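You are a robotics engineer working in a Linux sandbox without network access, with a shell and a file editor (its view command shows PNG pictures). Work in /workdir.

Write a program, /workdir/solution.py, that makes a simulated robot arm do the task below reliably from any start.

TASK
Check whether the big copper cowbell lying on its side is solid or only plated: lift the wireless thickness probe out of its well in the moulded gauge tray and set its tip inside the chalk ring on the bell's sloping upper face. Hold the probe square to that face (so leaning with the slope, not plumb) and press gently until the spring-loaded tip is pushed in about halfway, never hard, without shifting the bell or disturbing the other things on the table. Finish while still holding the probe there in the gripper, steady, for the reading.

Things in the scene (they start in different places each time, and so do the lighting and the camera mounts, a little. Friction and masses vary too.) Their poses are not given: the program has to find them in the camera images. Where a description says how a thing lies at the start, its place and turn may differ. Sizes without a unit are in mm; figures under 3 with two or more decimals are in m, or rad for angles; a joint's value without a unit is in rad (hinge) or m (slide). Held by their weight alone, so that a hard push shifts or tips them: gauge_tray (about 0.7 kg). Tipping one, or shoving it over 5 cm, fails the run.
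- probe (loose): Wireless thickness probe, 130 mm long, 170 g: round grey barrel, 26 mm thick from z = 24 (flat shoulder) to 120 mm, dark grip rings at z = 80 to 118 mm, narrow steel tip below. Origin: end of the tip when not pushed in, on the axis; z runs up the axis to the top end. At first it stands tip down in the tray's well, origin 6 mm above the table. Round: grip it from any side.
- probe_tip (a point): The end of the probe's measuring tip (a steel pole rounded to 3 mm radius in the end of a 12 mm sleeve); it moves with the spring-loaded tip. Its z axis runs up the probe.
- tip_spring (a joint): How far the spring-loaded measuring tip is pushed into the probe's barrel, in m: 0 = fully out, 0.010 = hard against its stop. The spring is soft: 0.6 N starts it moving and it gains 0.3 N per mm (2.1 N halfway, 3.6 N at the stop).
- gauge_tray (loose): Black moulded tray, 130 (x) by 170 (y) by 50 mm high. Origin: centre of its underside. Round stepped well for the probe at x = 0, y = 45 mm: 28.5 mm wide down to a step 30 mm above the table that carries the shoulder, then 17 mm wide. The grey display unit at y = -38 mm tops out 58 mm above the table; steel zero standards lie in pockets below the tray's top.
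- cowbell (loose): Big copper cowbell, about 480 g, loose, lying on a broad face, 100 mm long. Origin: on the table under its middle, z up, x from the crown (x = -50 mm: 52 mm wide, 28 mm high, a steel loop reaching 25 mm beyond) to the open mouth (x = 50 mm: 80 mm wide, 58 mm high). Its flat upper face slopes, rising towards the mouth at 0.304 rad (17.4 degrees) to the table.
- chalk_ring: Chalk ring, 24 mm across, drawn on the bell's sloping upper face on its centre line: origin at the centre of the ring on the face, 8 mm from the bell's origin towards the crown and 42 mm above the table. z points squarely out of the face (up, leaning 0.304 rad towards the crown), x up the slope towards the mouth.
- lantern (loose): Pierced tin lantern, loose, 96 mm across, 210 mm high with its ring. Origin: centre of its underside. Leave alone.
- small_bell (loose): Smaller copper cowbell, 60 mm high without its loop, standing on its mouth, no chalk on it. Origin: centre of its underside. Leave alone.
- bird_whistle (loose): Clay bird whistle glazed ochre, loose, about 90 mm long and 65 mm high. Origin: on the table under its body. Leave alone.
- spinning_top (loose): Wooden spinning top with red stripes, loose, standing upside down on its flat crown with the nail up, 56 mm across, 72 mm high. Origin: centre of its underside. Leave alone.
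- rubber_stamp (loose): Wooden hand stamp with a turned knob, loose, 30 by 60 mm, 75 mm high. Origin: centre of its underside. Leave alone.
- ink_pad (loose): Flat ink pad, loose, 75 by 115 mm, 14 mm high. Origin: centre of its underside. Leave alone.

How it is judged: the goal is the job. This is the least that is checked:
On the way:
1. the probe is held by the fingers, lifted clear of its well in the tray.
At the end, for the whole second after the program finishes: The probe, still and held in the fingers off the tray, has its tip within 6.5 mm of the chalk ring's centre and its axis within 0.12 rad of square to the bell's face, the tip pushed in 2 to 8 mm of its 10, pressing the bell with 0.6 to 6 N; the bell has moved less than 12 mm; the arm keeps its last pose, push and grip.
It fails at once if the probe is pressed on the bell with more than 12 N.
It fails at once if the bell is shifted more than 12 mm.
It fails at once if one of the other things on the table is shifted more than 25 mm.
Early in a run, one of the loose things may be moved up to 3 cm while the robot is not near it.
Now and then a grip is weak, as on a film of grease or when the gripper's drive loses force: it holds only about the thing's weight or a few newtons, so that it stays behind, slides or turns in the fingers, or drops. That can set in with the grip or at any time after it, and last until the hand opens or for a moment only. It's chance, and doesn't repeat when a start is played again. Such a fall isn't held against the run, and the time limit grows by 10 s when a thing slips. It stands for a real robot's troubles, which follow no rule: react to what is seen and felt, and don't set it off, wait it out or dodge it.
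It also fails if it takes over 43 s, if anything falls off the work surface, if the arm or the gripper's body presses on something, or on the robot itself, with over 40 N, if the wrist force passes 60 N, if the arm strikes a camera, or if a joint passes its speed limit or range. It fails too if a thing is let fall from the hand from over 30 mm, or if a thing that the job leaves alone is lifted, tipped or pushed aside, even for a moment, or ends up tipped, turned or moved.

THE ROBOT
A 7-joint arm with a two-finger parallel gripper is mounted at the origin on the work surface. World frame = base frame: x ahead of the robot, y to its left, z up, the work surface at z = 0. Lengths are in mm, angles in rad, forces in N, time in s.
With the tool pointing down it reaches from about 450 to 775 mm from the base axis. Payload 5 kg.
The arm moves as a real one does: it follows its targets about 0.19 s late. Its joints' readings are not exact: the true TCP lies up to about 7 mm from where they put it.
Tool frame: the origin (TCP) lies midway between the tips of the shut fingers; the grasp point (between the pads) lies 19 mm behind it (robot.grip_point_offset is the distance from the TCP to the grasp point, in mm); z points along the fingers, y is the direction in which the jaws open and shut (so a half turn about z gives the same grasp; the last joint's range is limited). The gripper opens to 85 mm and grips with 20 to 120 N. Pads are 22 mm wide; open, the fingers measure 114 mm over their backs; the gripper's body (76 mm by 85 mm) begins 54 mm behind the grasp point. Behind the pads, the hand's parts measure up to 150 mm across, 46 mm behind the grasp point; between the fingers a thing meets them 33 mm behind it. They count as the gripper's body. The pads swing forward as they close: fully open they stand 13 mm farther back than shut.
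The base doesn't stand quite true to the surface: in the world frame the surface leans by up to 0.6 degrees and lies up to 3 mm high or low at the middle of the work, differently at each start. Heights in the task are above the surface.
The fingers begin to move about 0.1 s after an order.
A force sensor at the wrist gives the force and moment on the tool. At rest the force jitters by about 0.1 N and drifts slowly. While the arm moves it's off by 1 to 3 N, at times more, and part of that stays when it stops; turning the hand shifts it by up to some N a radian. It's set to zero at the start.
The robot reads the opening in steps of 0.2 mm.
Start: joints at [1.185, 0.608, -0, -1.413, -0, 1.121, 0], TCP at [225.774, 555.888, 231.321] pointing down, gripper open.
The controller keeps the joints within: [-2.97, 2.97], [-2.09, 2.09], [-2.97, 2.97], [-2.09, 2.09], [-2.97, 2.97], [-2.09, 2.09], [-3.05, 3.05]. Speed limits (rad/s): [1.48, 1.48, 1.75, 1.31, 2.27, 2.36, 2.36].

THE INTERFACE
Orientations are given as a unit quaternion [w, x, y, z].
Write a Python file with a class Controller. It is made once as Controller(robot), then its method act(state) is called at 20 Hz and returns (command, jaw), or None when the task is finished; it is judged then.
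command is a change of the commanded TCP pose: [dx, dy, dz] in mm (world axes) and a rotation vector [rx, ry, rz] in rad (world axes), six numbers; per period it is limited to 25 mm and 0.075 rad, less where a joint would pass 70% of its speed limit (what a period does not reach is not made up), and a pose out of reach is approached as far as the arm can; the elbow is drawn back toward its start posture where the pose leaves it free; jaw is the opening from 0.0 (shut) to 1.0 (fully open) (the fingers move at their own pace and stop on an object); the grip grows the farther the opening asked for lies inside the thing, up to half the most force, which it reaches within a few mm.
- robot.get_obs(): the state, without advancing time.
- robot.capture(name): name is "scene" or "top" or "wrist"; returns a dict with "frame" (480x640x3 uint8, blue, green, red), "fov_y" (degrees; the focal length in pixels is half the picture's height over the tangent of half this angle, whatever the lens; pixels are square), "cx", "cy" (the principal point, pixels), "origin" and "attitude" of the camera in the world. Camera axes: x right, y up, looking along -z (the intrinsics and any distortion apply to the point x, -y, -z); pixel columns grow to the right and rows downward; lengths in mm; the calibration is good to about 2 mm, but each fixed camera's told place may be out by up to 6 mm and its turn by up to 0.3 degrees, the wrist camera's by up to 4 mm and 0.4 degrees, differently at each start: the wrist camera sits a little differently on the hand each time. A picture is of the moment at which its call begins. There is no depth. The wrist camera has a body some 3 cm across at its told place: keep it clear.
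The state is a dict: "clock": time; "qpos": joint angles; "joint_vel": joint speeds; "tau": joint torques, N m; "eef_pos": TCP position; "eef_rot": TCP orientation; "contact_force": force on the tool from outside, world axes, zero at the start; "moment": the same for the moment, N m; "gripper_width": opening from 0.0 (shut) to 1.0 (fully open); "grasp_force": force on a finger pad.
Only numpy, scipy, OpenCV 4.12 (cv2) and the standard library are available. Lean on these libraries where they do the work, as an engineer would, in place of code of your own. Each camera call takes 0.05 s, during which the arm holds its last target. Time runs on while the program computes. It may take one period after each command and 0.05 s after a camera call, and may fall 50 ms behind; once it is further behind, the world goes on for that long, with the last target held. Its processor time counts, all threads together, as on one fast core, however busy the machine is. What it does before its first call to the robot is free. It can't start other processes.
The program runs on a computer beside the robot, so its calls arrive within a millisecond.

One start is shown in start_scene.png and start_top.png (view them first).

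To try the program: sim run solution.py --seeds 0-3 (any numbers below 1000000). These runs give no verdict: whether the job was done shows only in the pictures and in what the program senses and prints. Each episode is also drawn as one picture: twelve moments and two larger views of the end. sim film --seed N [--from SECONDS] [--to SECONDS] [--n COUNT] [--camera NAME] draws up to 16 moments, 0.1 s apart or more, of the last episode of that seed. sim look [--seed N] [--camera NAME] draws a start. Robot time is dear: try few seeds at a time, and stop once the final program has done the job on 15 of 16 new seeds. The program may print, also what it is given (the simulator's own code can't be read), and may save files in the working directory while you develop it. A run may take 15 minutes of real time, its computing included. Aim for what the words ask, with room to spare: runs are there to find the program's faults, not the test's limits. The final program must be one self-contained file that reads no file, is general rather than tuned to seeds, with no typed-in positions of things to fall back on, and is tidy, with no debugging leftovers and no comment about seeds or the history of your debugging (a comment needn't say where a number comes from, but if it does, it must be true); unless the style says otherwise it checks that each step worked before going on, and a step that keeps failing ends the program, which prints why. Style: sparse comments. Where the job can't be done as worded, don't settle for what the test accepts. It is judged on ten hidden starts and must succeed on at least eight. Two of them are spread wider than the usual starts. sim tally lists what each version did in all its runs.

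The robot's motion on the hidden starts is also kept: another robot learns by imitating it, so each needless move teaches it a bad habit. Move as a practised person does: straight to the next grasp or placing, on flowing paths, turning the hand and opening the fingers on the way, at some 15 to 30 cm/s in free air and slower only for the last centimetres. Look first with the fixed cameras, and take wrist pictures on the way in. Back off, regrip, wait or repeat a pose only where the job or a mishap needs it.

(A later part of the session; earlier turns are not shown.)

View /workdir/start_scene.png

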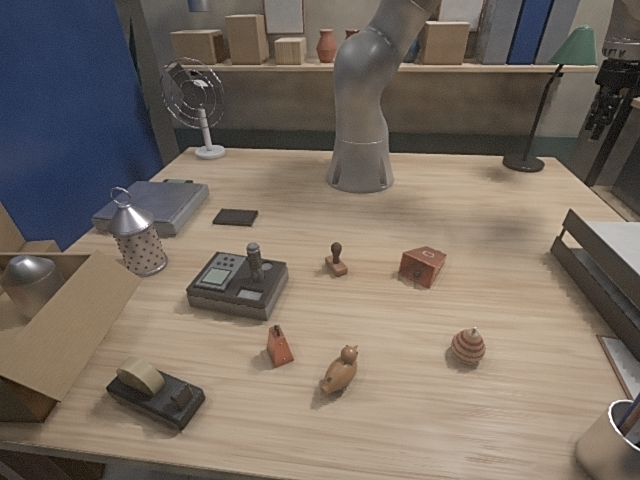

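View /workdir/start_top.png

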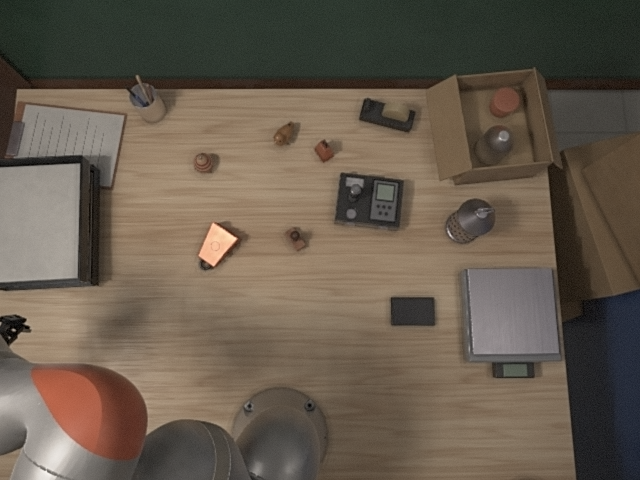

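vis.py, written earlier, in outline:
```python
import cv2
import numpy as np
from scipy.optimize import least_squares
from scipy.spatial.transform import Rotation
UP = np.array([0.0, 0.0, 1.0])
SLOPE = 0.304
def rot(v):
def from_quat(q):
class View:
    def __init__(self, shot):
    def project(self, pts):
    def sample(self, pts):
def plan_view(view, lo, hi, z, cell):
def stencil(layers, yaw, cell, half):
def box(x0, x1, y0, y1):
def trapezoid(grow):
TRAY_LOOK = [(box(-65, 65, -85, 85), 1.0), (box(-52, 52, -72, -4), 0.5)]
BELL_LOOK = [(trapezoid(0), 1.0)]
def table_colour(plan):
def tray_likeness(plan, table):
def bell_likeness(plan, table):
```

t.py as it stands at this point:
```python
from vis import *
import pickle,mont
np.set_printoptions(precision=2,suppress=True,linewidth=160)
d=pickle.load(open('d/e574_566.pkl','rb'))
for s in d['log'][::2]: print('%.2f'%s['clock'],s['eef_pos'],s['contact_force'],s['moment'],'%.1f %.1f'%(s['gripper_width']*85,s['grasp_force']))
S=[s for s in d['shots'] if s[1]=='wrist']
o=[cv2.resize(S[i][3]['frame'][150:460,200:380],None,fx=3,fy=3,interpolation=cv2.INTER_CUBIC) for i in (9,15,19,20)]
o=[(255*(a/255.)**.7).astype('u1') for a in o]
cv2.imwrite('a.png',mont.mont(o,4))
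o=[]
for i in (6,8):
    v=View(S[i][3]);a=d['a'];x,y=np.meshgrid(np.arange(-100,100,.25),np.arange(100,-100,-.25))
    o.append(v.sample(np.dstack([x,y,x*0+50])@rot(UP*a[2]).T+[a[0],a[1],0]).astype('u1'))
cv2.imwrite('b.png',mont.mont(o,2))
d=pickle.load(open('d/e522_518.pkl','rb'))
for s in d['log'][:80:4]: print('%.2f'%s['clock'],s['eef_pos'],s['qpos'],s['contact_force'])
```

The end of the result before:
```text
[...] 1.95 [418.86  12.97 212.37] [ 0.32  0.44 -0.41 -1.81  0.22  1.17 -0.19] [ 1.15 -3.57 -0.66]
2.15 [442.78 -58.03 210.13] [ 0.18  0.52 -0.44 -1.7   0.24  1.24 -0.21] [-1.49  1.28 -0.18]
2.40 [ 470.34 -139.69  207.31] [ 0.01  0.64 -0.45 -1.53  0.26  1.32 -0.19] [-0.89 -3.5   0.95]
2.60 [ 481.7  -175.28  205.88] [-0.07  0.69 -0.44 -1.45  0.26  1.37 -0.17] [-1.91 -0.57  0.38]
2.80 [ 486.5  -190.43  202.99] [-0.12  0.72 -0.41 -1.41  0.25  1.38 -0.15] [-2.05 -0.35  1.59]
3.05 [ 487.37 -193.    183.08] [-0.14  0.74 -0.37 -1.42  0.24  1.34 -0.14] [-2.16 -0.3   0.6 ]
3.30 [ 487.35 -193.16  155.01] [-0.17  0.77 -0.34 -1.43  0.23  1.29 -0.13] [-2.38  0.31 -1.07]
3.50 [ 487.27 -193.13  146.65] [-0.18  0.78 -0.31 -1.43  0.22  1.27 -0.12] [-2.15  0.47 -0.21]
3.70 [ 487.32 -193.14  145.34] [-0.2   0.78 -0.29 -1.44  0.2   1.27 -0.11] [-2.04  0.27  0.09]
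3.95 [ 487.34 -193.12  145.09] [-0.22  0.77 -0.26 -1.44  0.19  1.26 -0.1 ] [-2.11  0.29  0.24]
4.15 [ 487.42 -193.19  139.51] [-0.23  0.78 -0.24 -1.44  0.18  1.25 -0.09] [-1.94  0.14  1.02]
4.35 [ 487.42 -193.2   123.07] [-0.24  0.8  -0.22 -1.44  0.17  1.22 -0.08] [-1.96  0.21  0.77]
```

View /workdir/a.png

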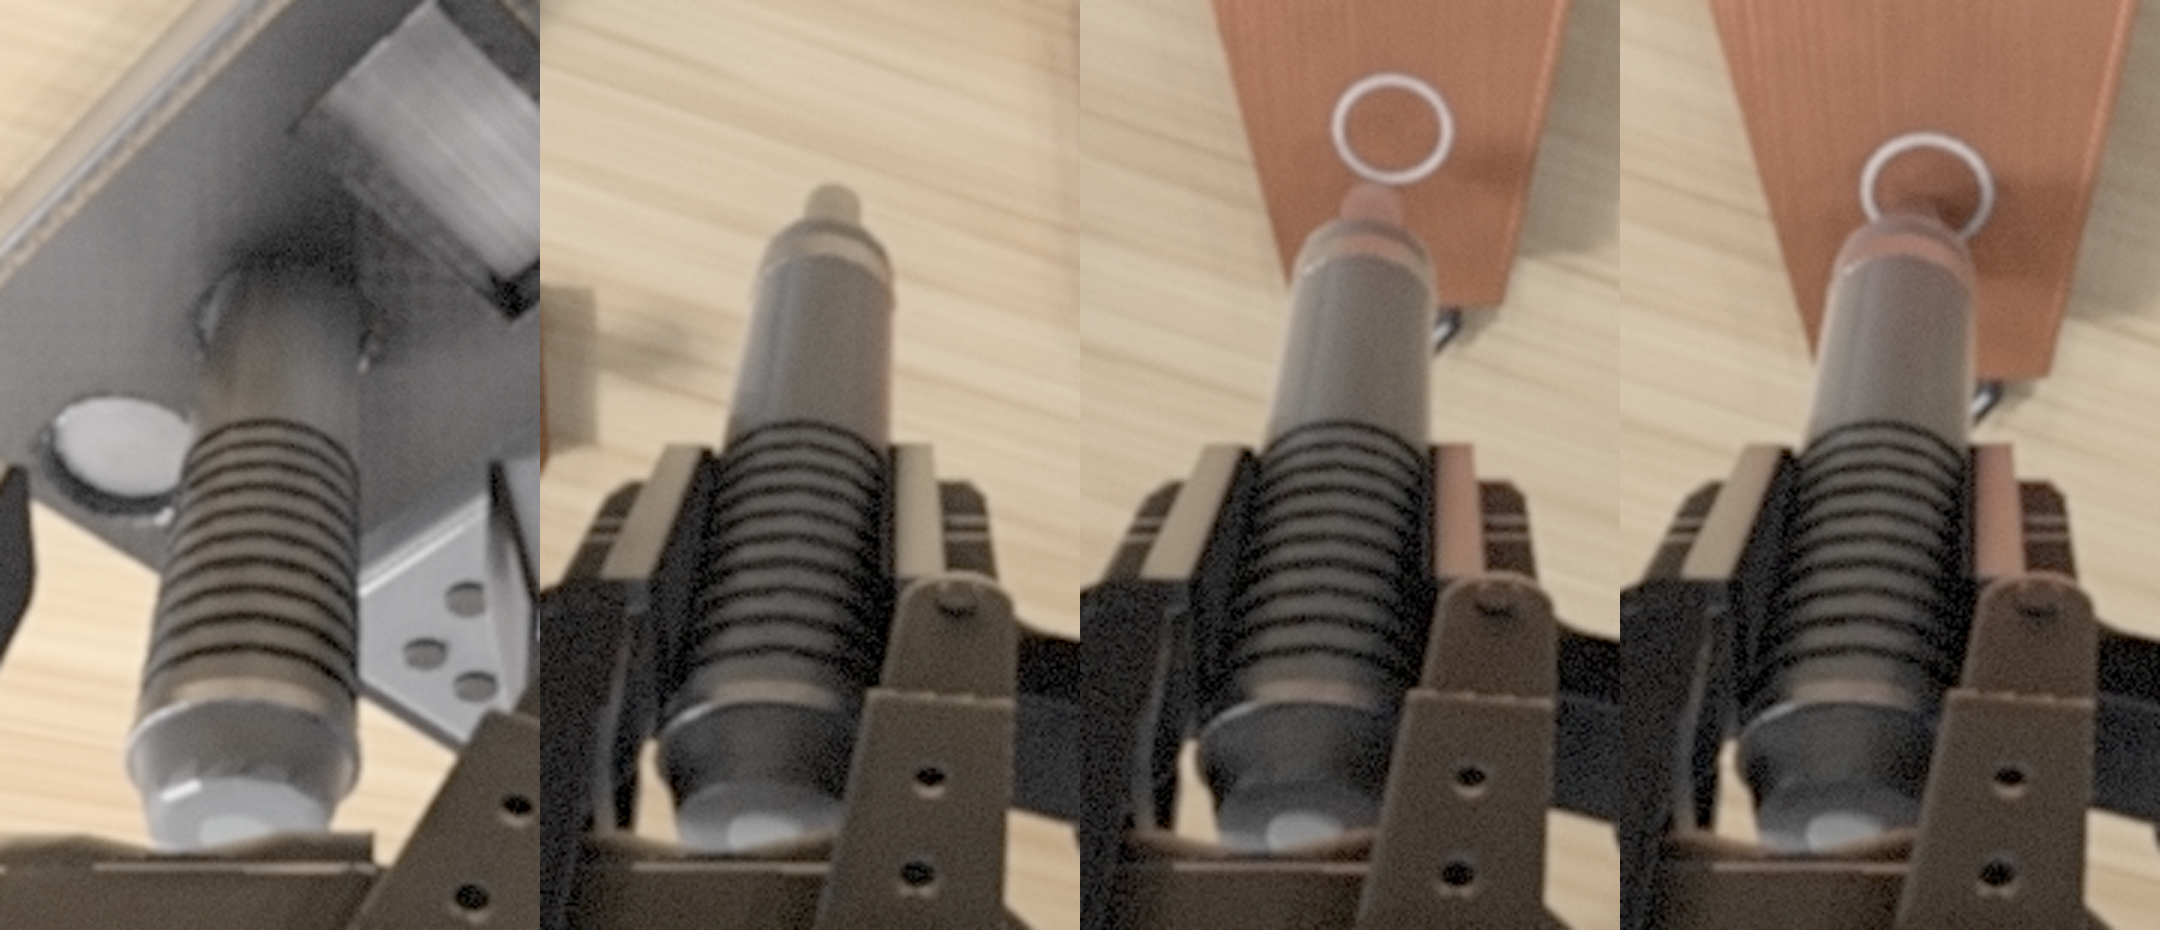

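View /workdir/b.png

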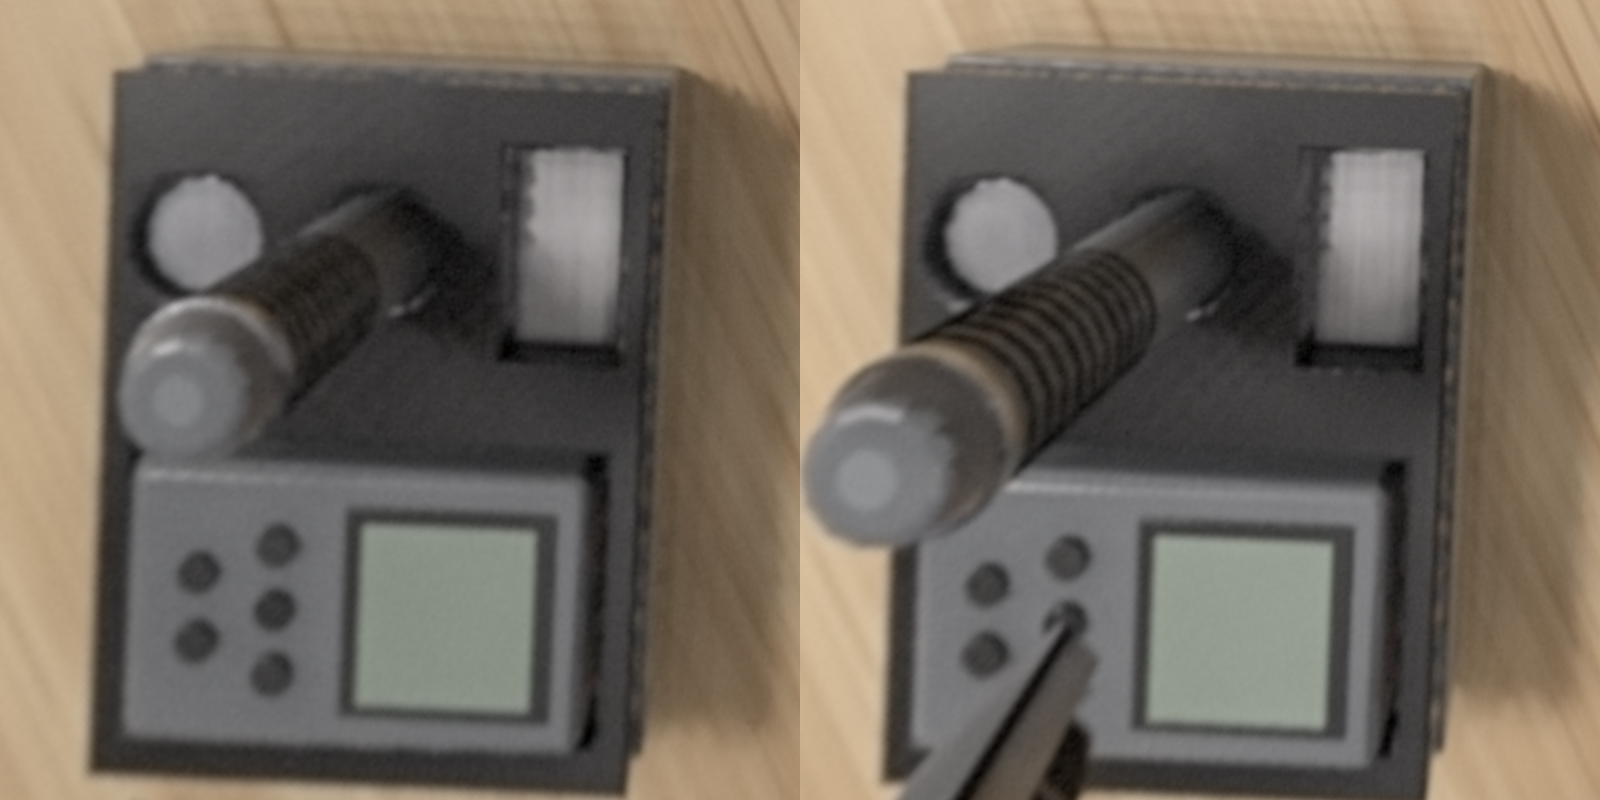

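```bash
cd /workdir; cat > t.py <<'E'
from vis import *
import pickle,mont
o=[]
for k in range(3):
    d=pickle.load(open('d/s%d.pkl'%k,'rb'));v=View(d['wrist']);T=from_quat(d['st']['eef_rot']);p=d['st']['eef_pos']
    im=cv2.resize(v.img,None,fx=6,fy=6,interpolation=cv2.INTER_CUBIC);im=(255*(im/255.)**.6).astype('u1')
    for s in (-1,1):
      for y in (42.5,49):
        P=np.array([[11,s*y,-50],[11,s*y,-13],[-11,s*y,-13],[-11,s*y,-50]])@T.T+p
        cv2.polylines(im,[((v.project(P)+.5)*6).astype('i4')],True,(0,255,0))
    o.append(np.hstack([im[295*6:400*6,90*6:210*6],im[295*6:400*6,360*6:480*6]]))
cv2.imwrite('a.png',np.vstack(o))
E
python3 t.py
```

View /workdir/a.png

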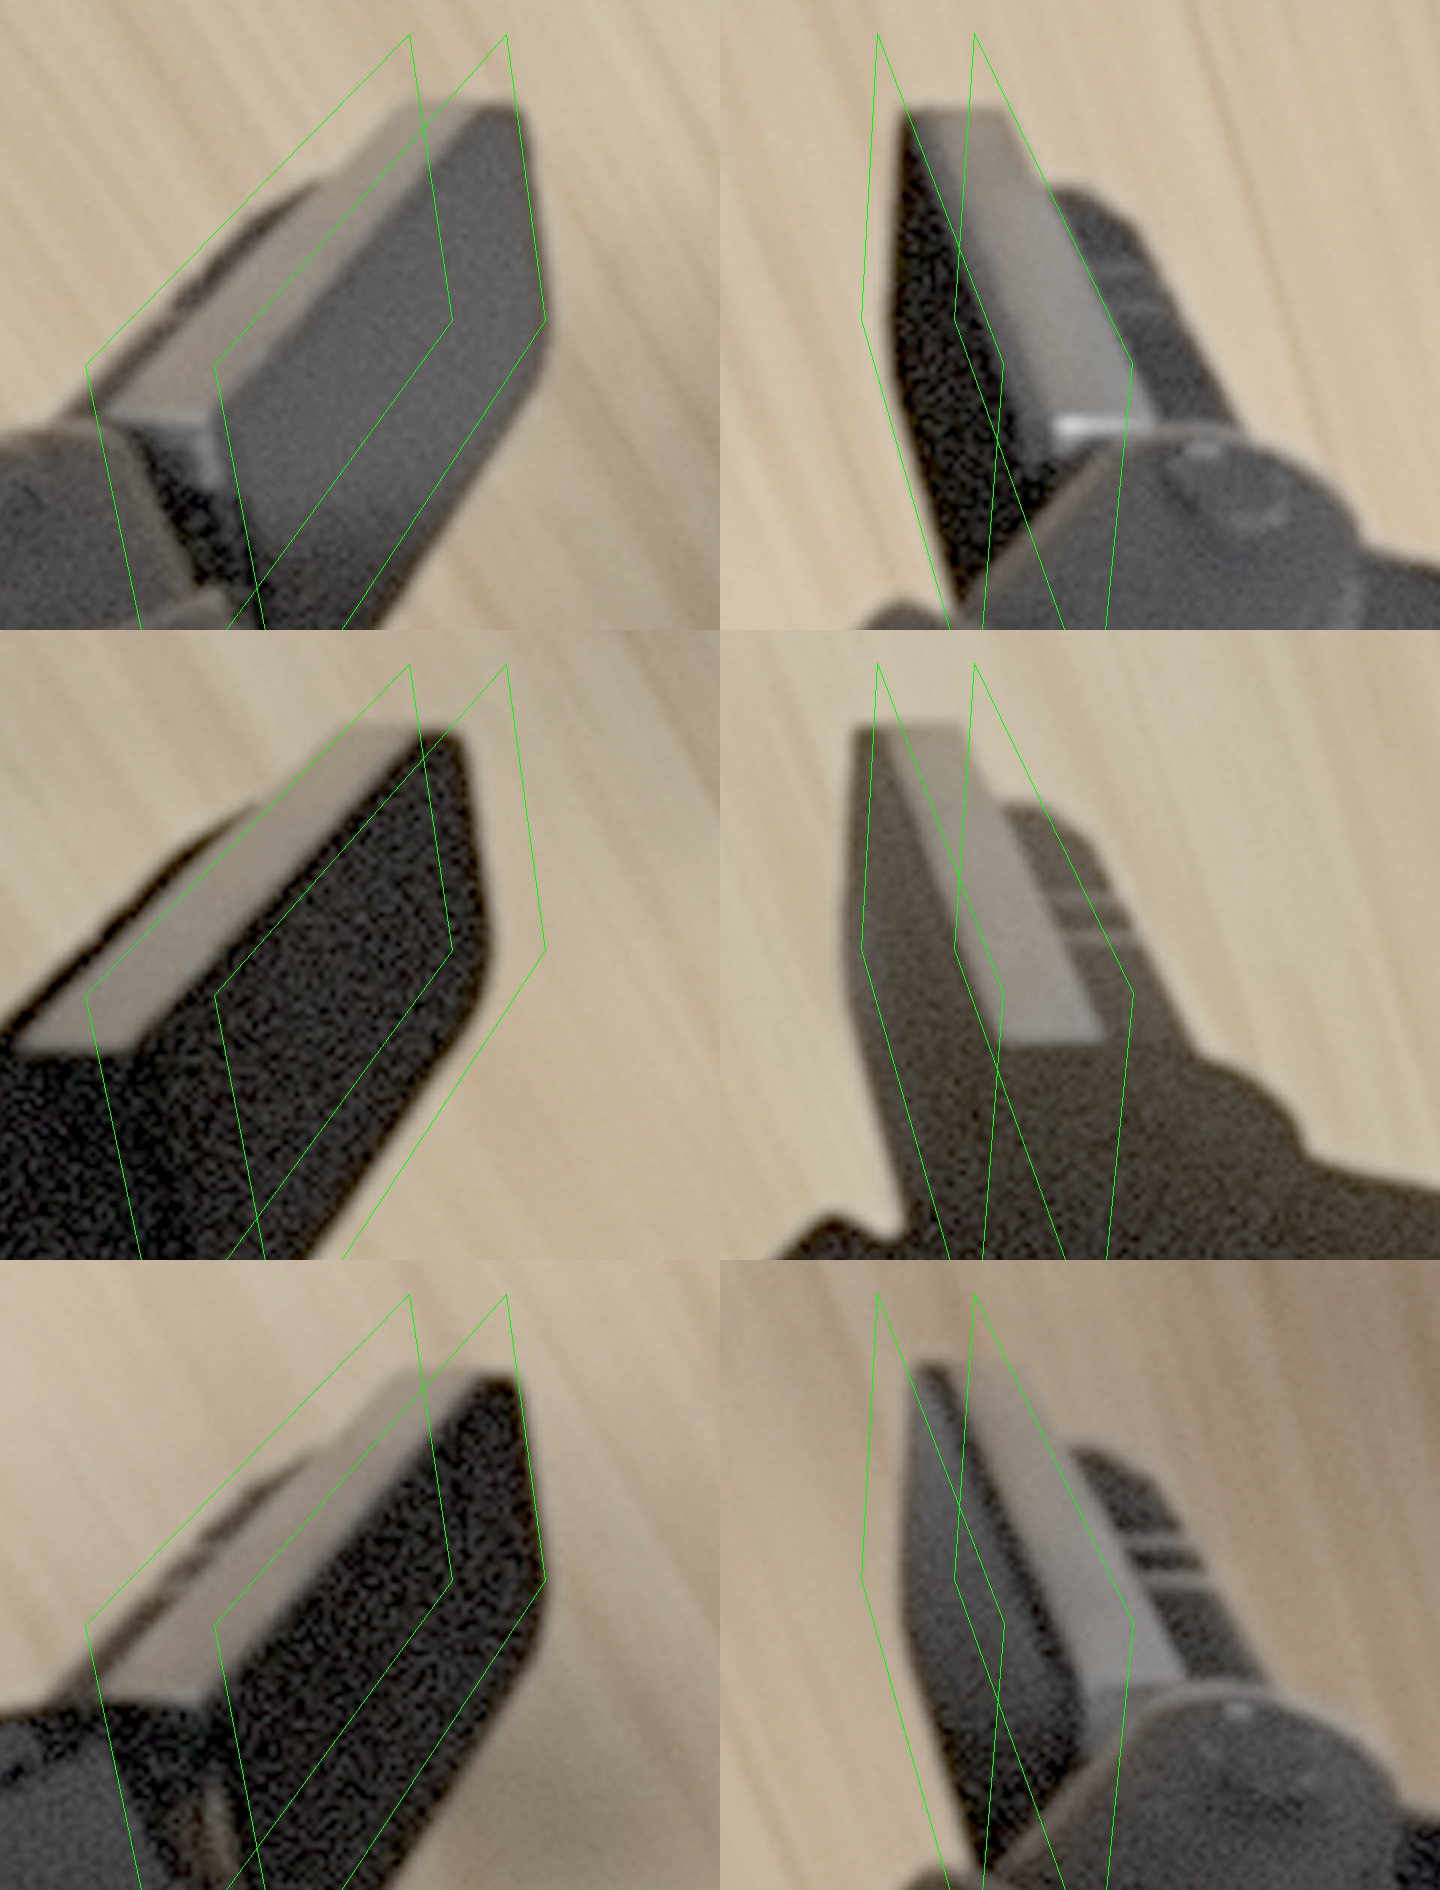

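```bash
cd /workdir; cat > ba.py <<'E'
from vis import *
import pickle,sys
np.set_printoptions(precision=3,suppress=True,linewidth=160)
for fn in sys.argv[1:]:
    d=pickle.load(open(fn,'rb'));S=[s for s in d['shots'] if s[1]=='wrist']
    sf=cv2.SIFT_create(contrastThreshold=.012);m=np.zeros((480,640),'u1');m[:290]=255;m[200:,250:340]=0
    K=[sf.detectAndCompute(s[3]['frame'],m) for s in S];V=[View(s[3]) for s in S]
    M=[]
    for i in range(len(S)):
      for j in range(i):
        if np.linalg.norm(V[i].pos-V[j].pos)<25:continue
        g=[a for a,b in cv2.BFMatcher().knnMatch(K[i][1],K[j][1],k=2) if a.distance<.65*b.distance]
        if len(g)>8:M.append((i,j,np.array([K[i][0][a.queryIdx].pt for a in g])-.25,np.array([K[j][0][a.trainIdx].pt for a in g])-.25))
    def res(x):
        out=[]
        def ray(i,u):
            v=V[i];p=(u-v.c)/v.f/(1+x[7]);p=p*(1-x[6]*(p**2).sum(1,keepdims=True))
            return np.c_[p,np.ones(len(p))]@(v.rot@rot(x[3:6])).T, v.pos+from_quat(S[i][2]['eef_rot'])@x[:3]
        for i,j,a,b in M:
            r,o=ray(i,a);q,p=ray(j,b);t=(o-p)/np.linalg.norm(o-p);n=np.cross(t,r);n2=np.cross(t,q)
            out.append((n*q).sum(1)/np.sqrt((n**2).sum(1)+(n2**2).sum(1))*356)
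        return np.concatenate(out+[x[:3]/3])
    r=least_squares(res,np.zeros(8),loss='cauchy',f_scale=.4,x_scale=[1,1,1,.003,.003,.003,.01,.01]);print(len(r.fun),r.x,np.median(abs(res(np.zeros(8)))),np.median(abs(r.fun)))
    s=S[3];T=from_quat(s[2]['eef_rot']);print([ (from_quat(s[2]['eef_rot']).T@(s[3]['origin']-s[2]['eef_pos'])) for s in S[:6]])
E
python3 ba.py d/e574_566.pkl d/e522_518.pkl
```

```text
2107 [-18.009 -62.476  46.24    0.036   0.046  -0.057  -0.005   0.088] 0.9626681106520083 0.794104469916862
[array([  75.113,   16.897, -142.671]), array([  75.115,   16.907, -142.691]), array([  75.111,   16.902, -142.675]), array([  75.118,   16.895, -142.686]), array([  75.124,   16.891, -142.684]), array([  75.118,   16.912, -142.681])]
3544 [-0.296 43.327 97.227  0.062 -0.047  0.078  0.002  0.136] 2.675399938625406 2.2515641351731572
[array([  75.123,   16.906, -142.67 ]), array([  75.119,   16.905, -142.661]), array([  75.113,   16.889, -142.674]), array([  75.118,   16.887, -142.686]), array([  75.116,   16.883, -142.675]), array([  75.119,   16.901, -142.681])]
```

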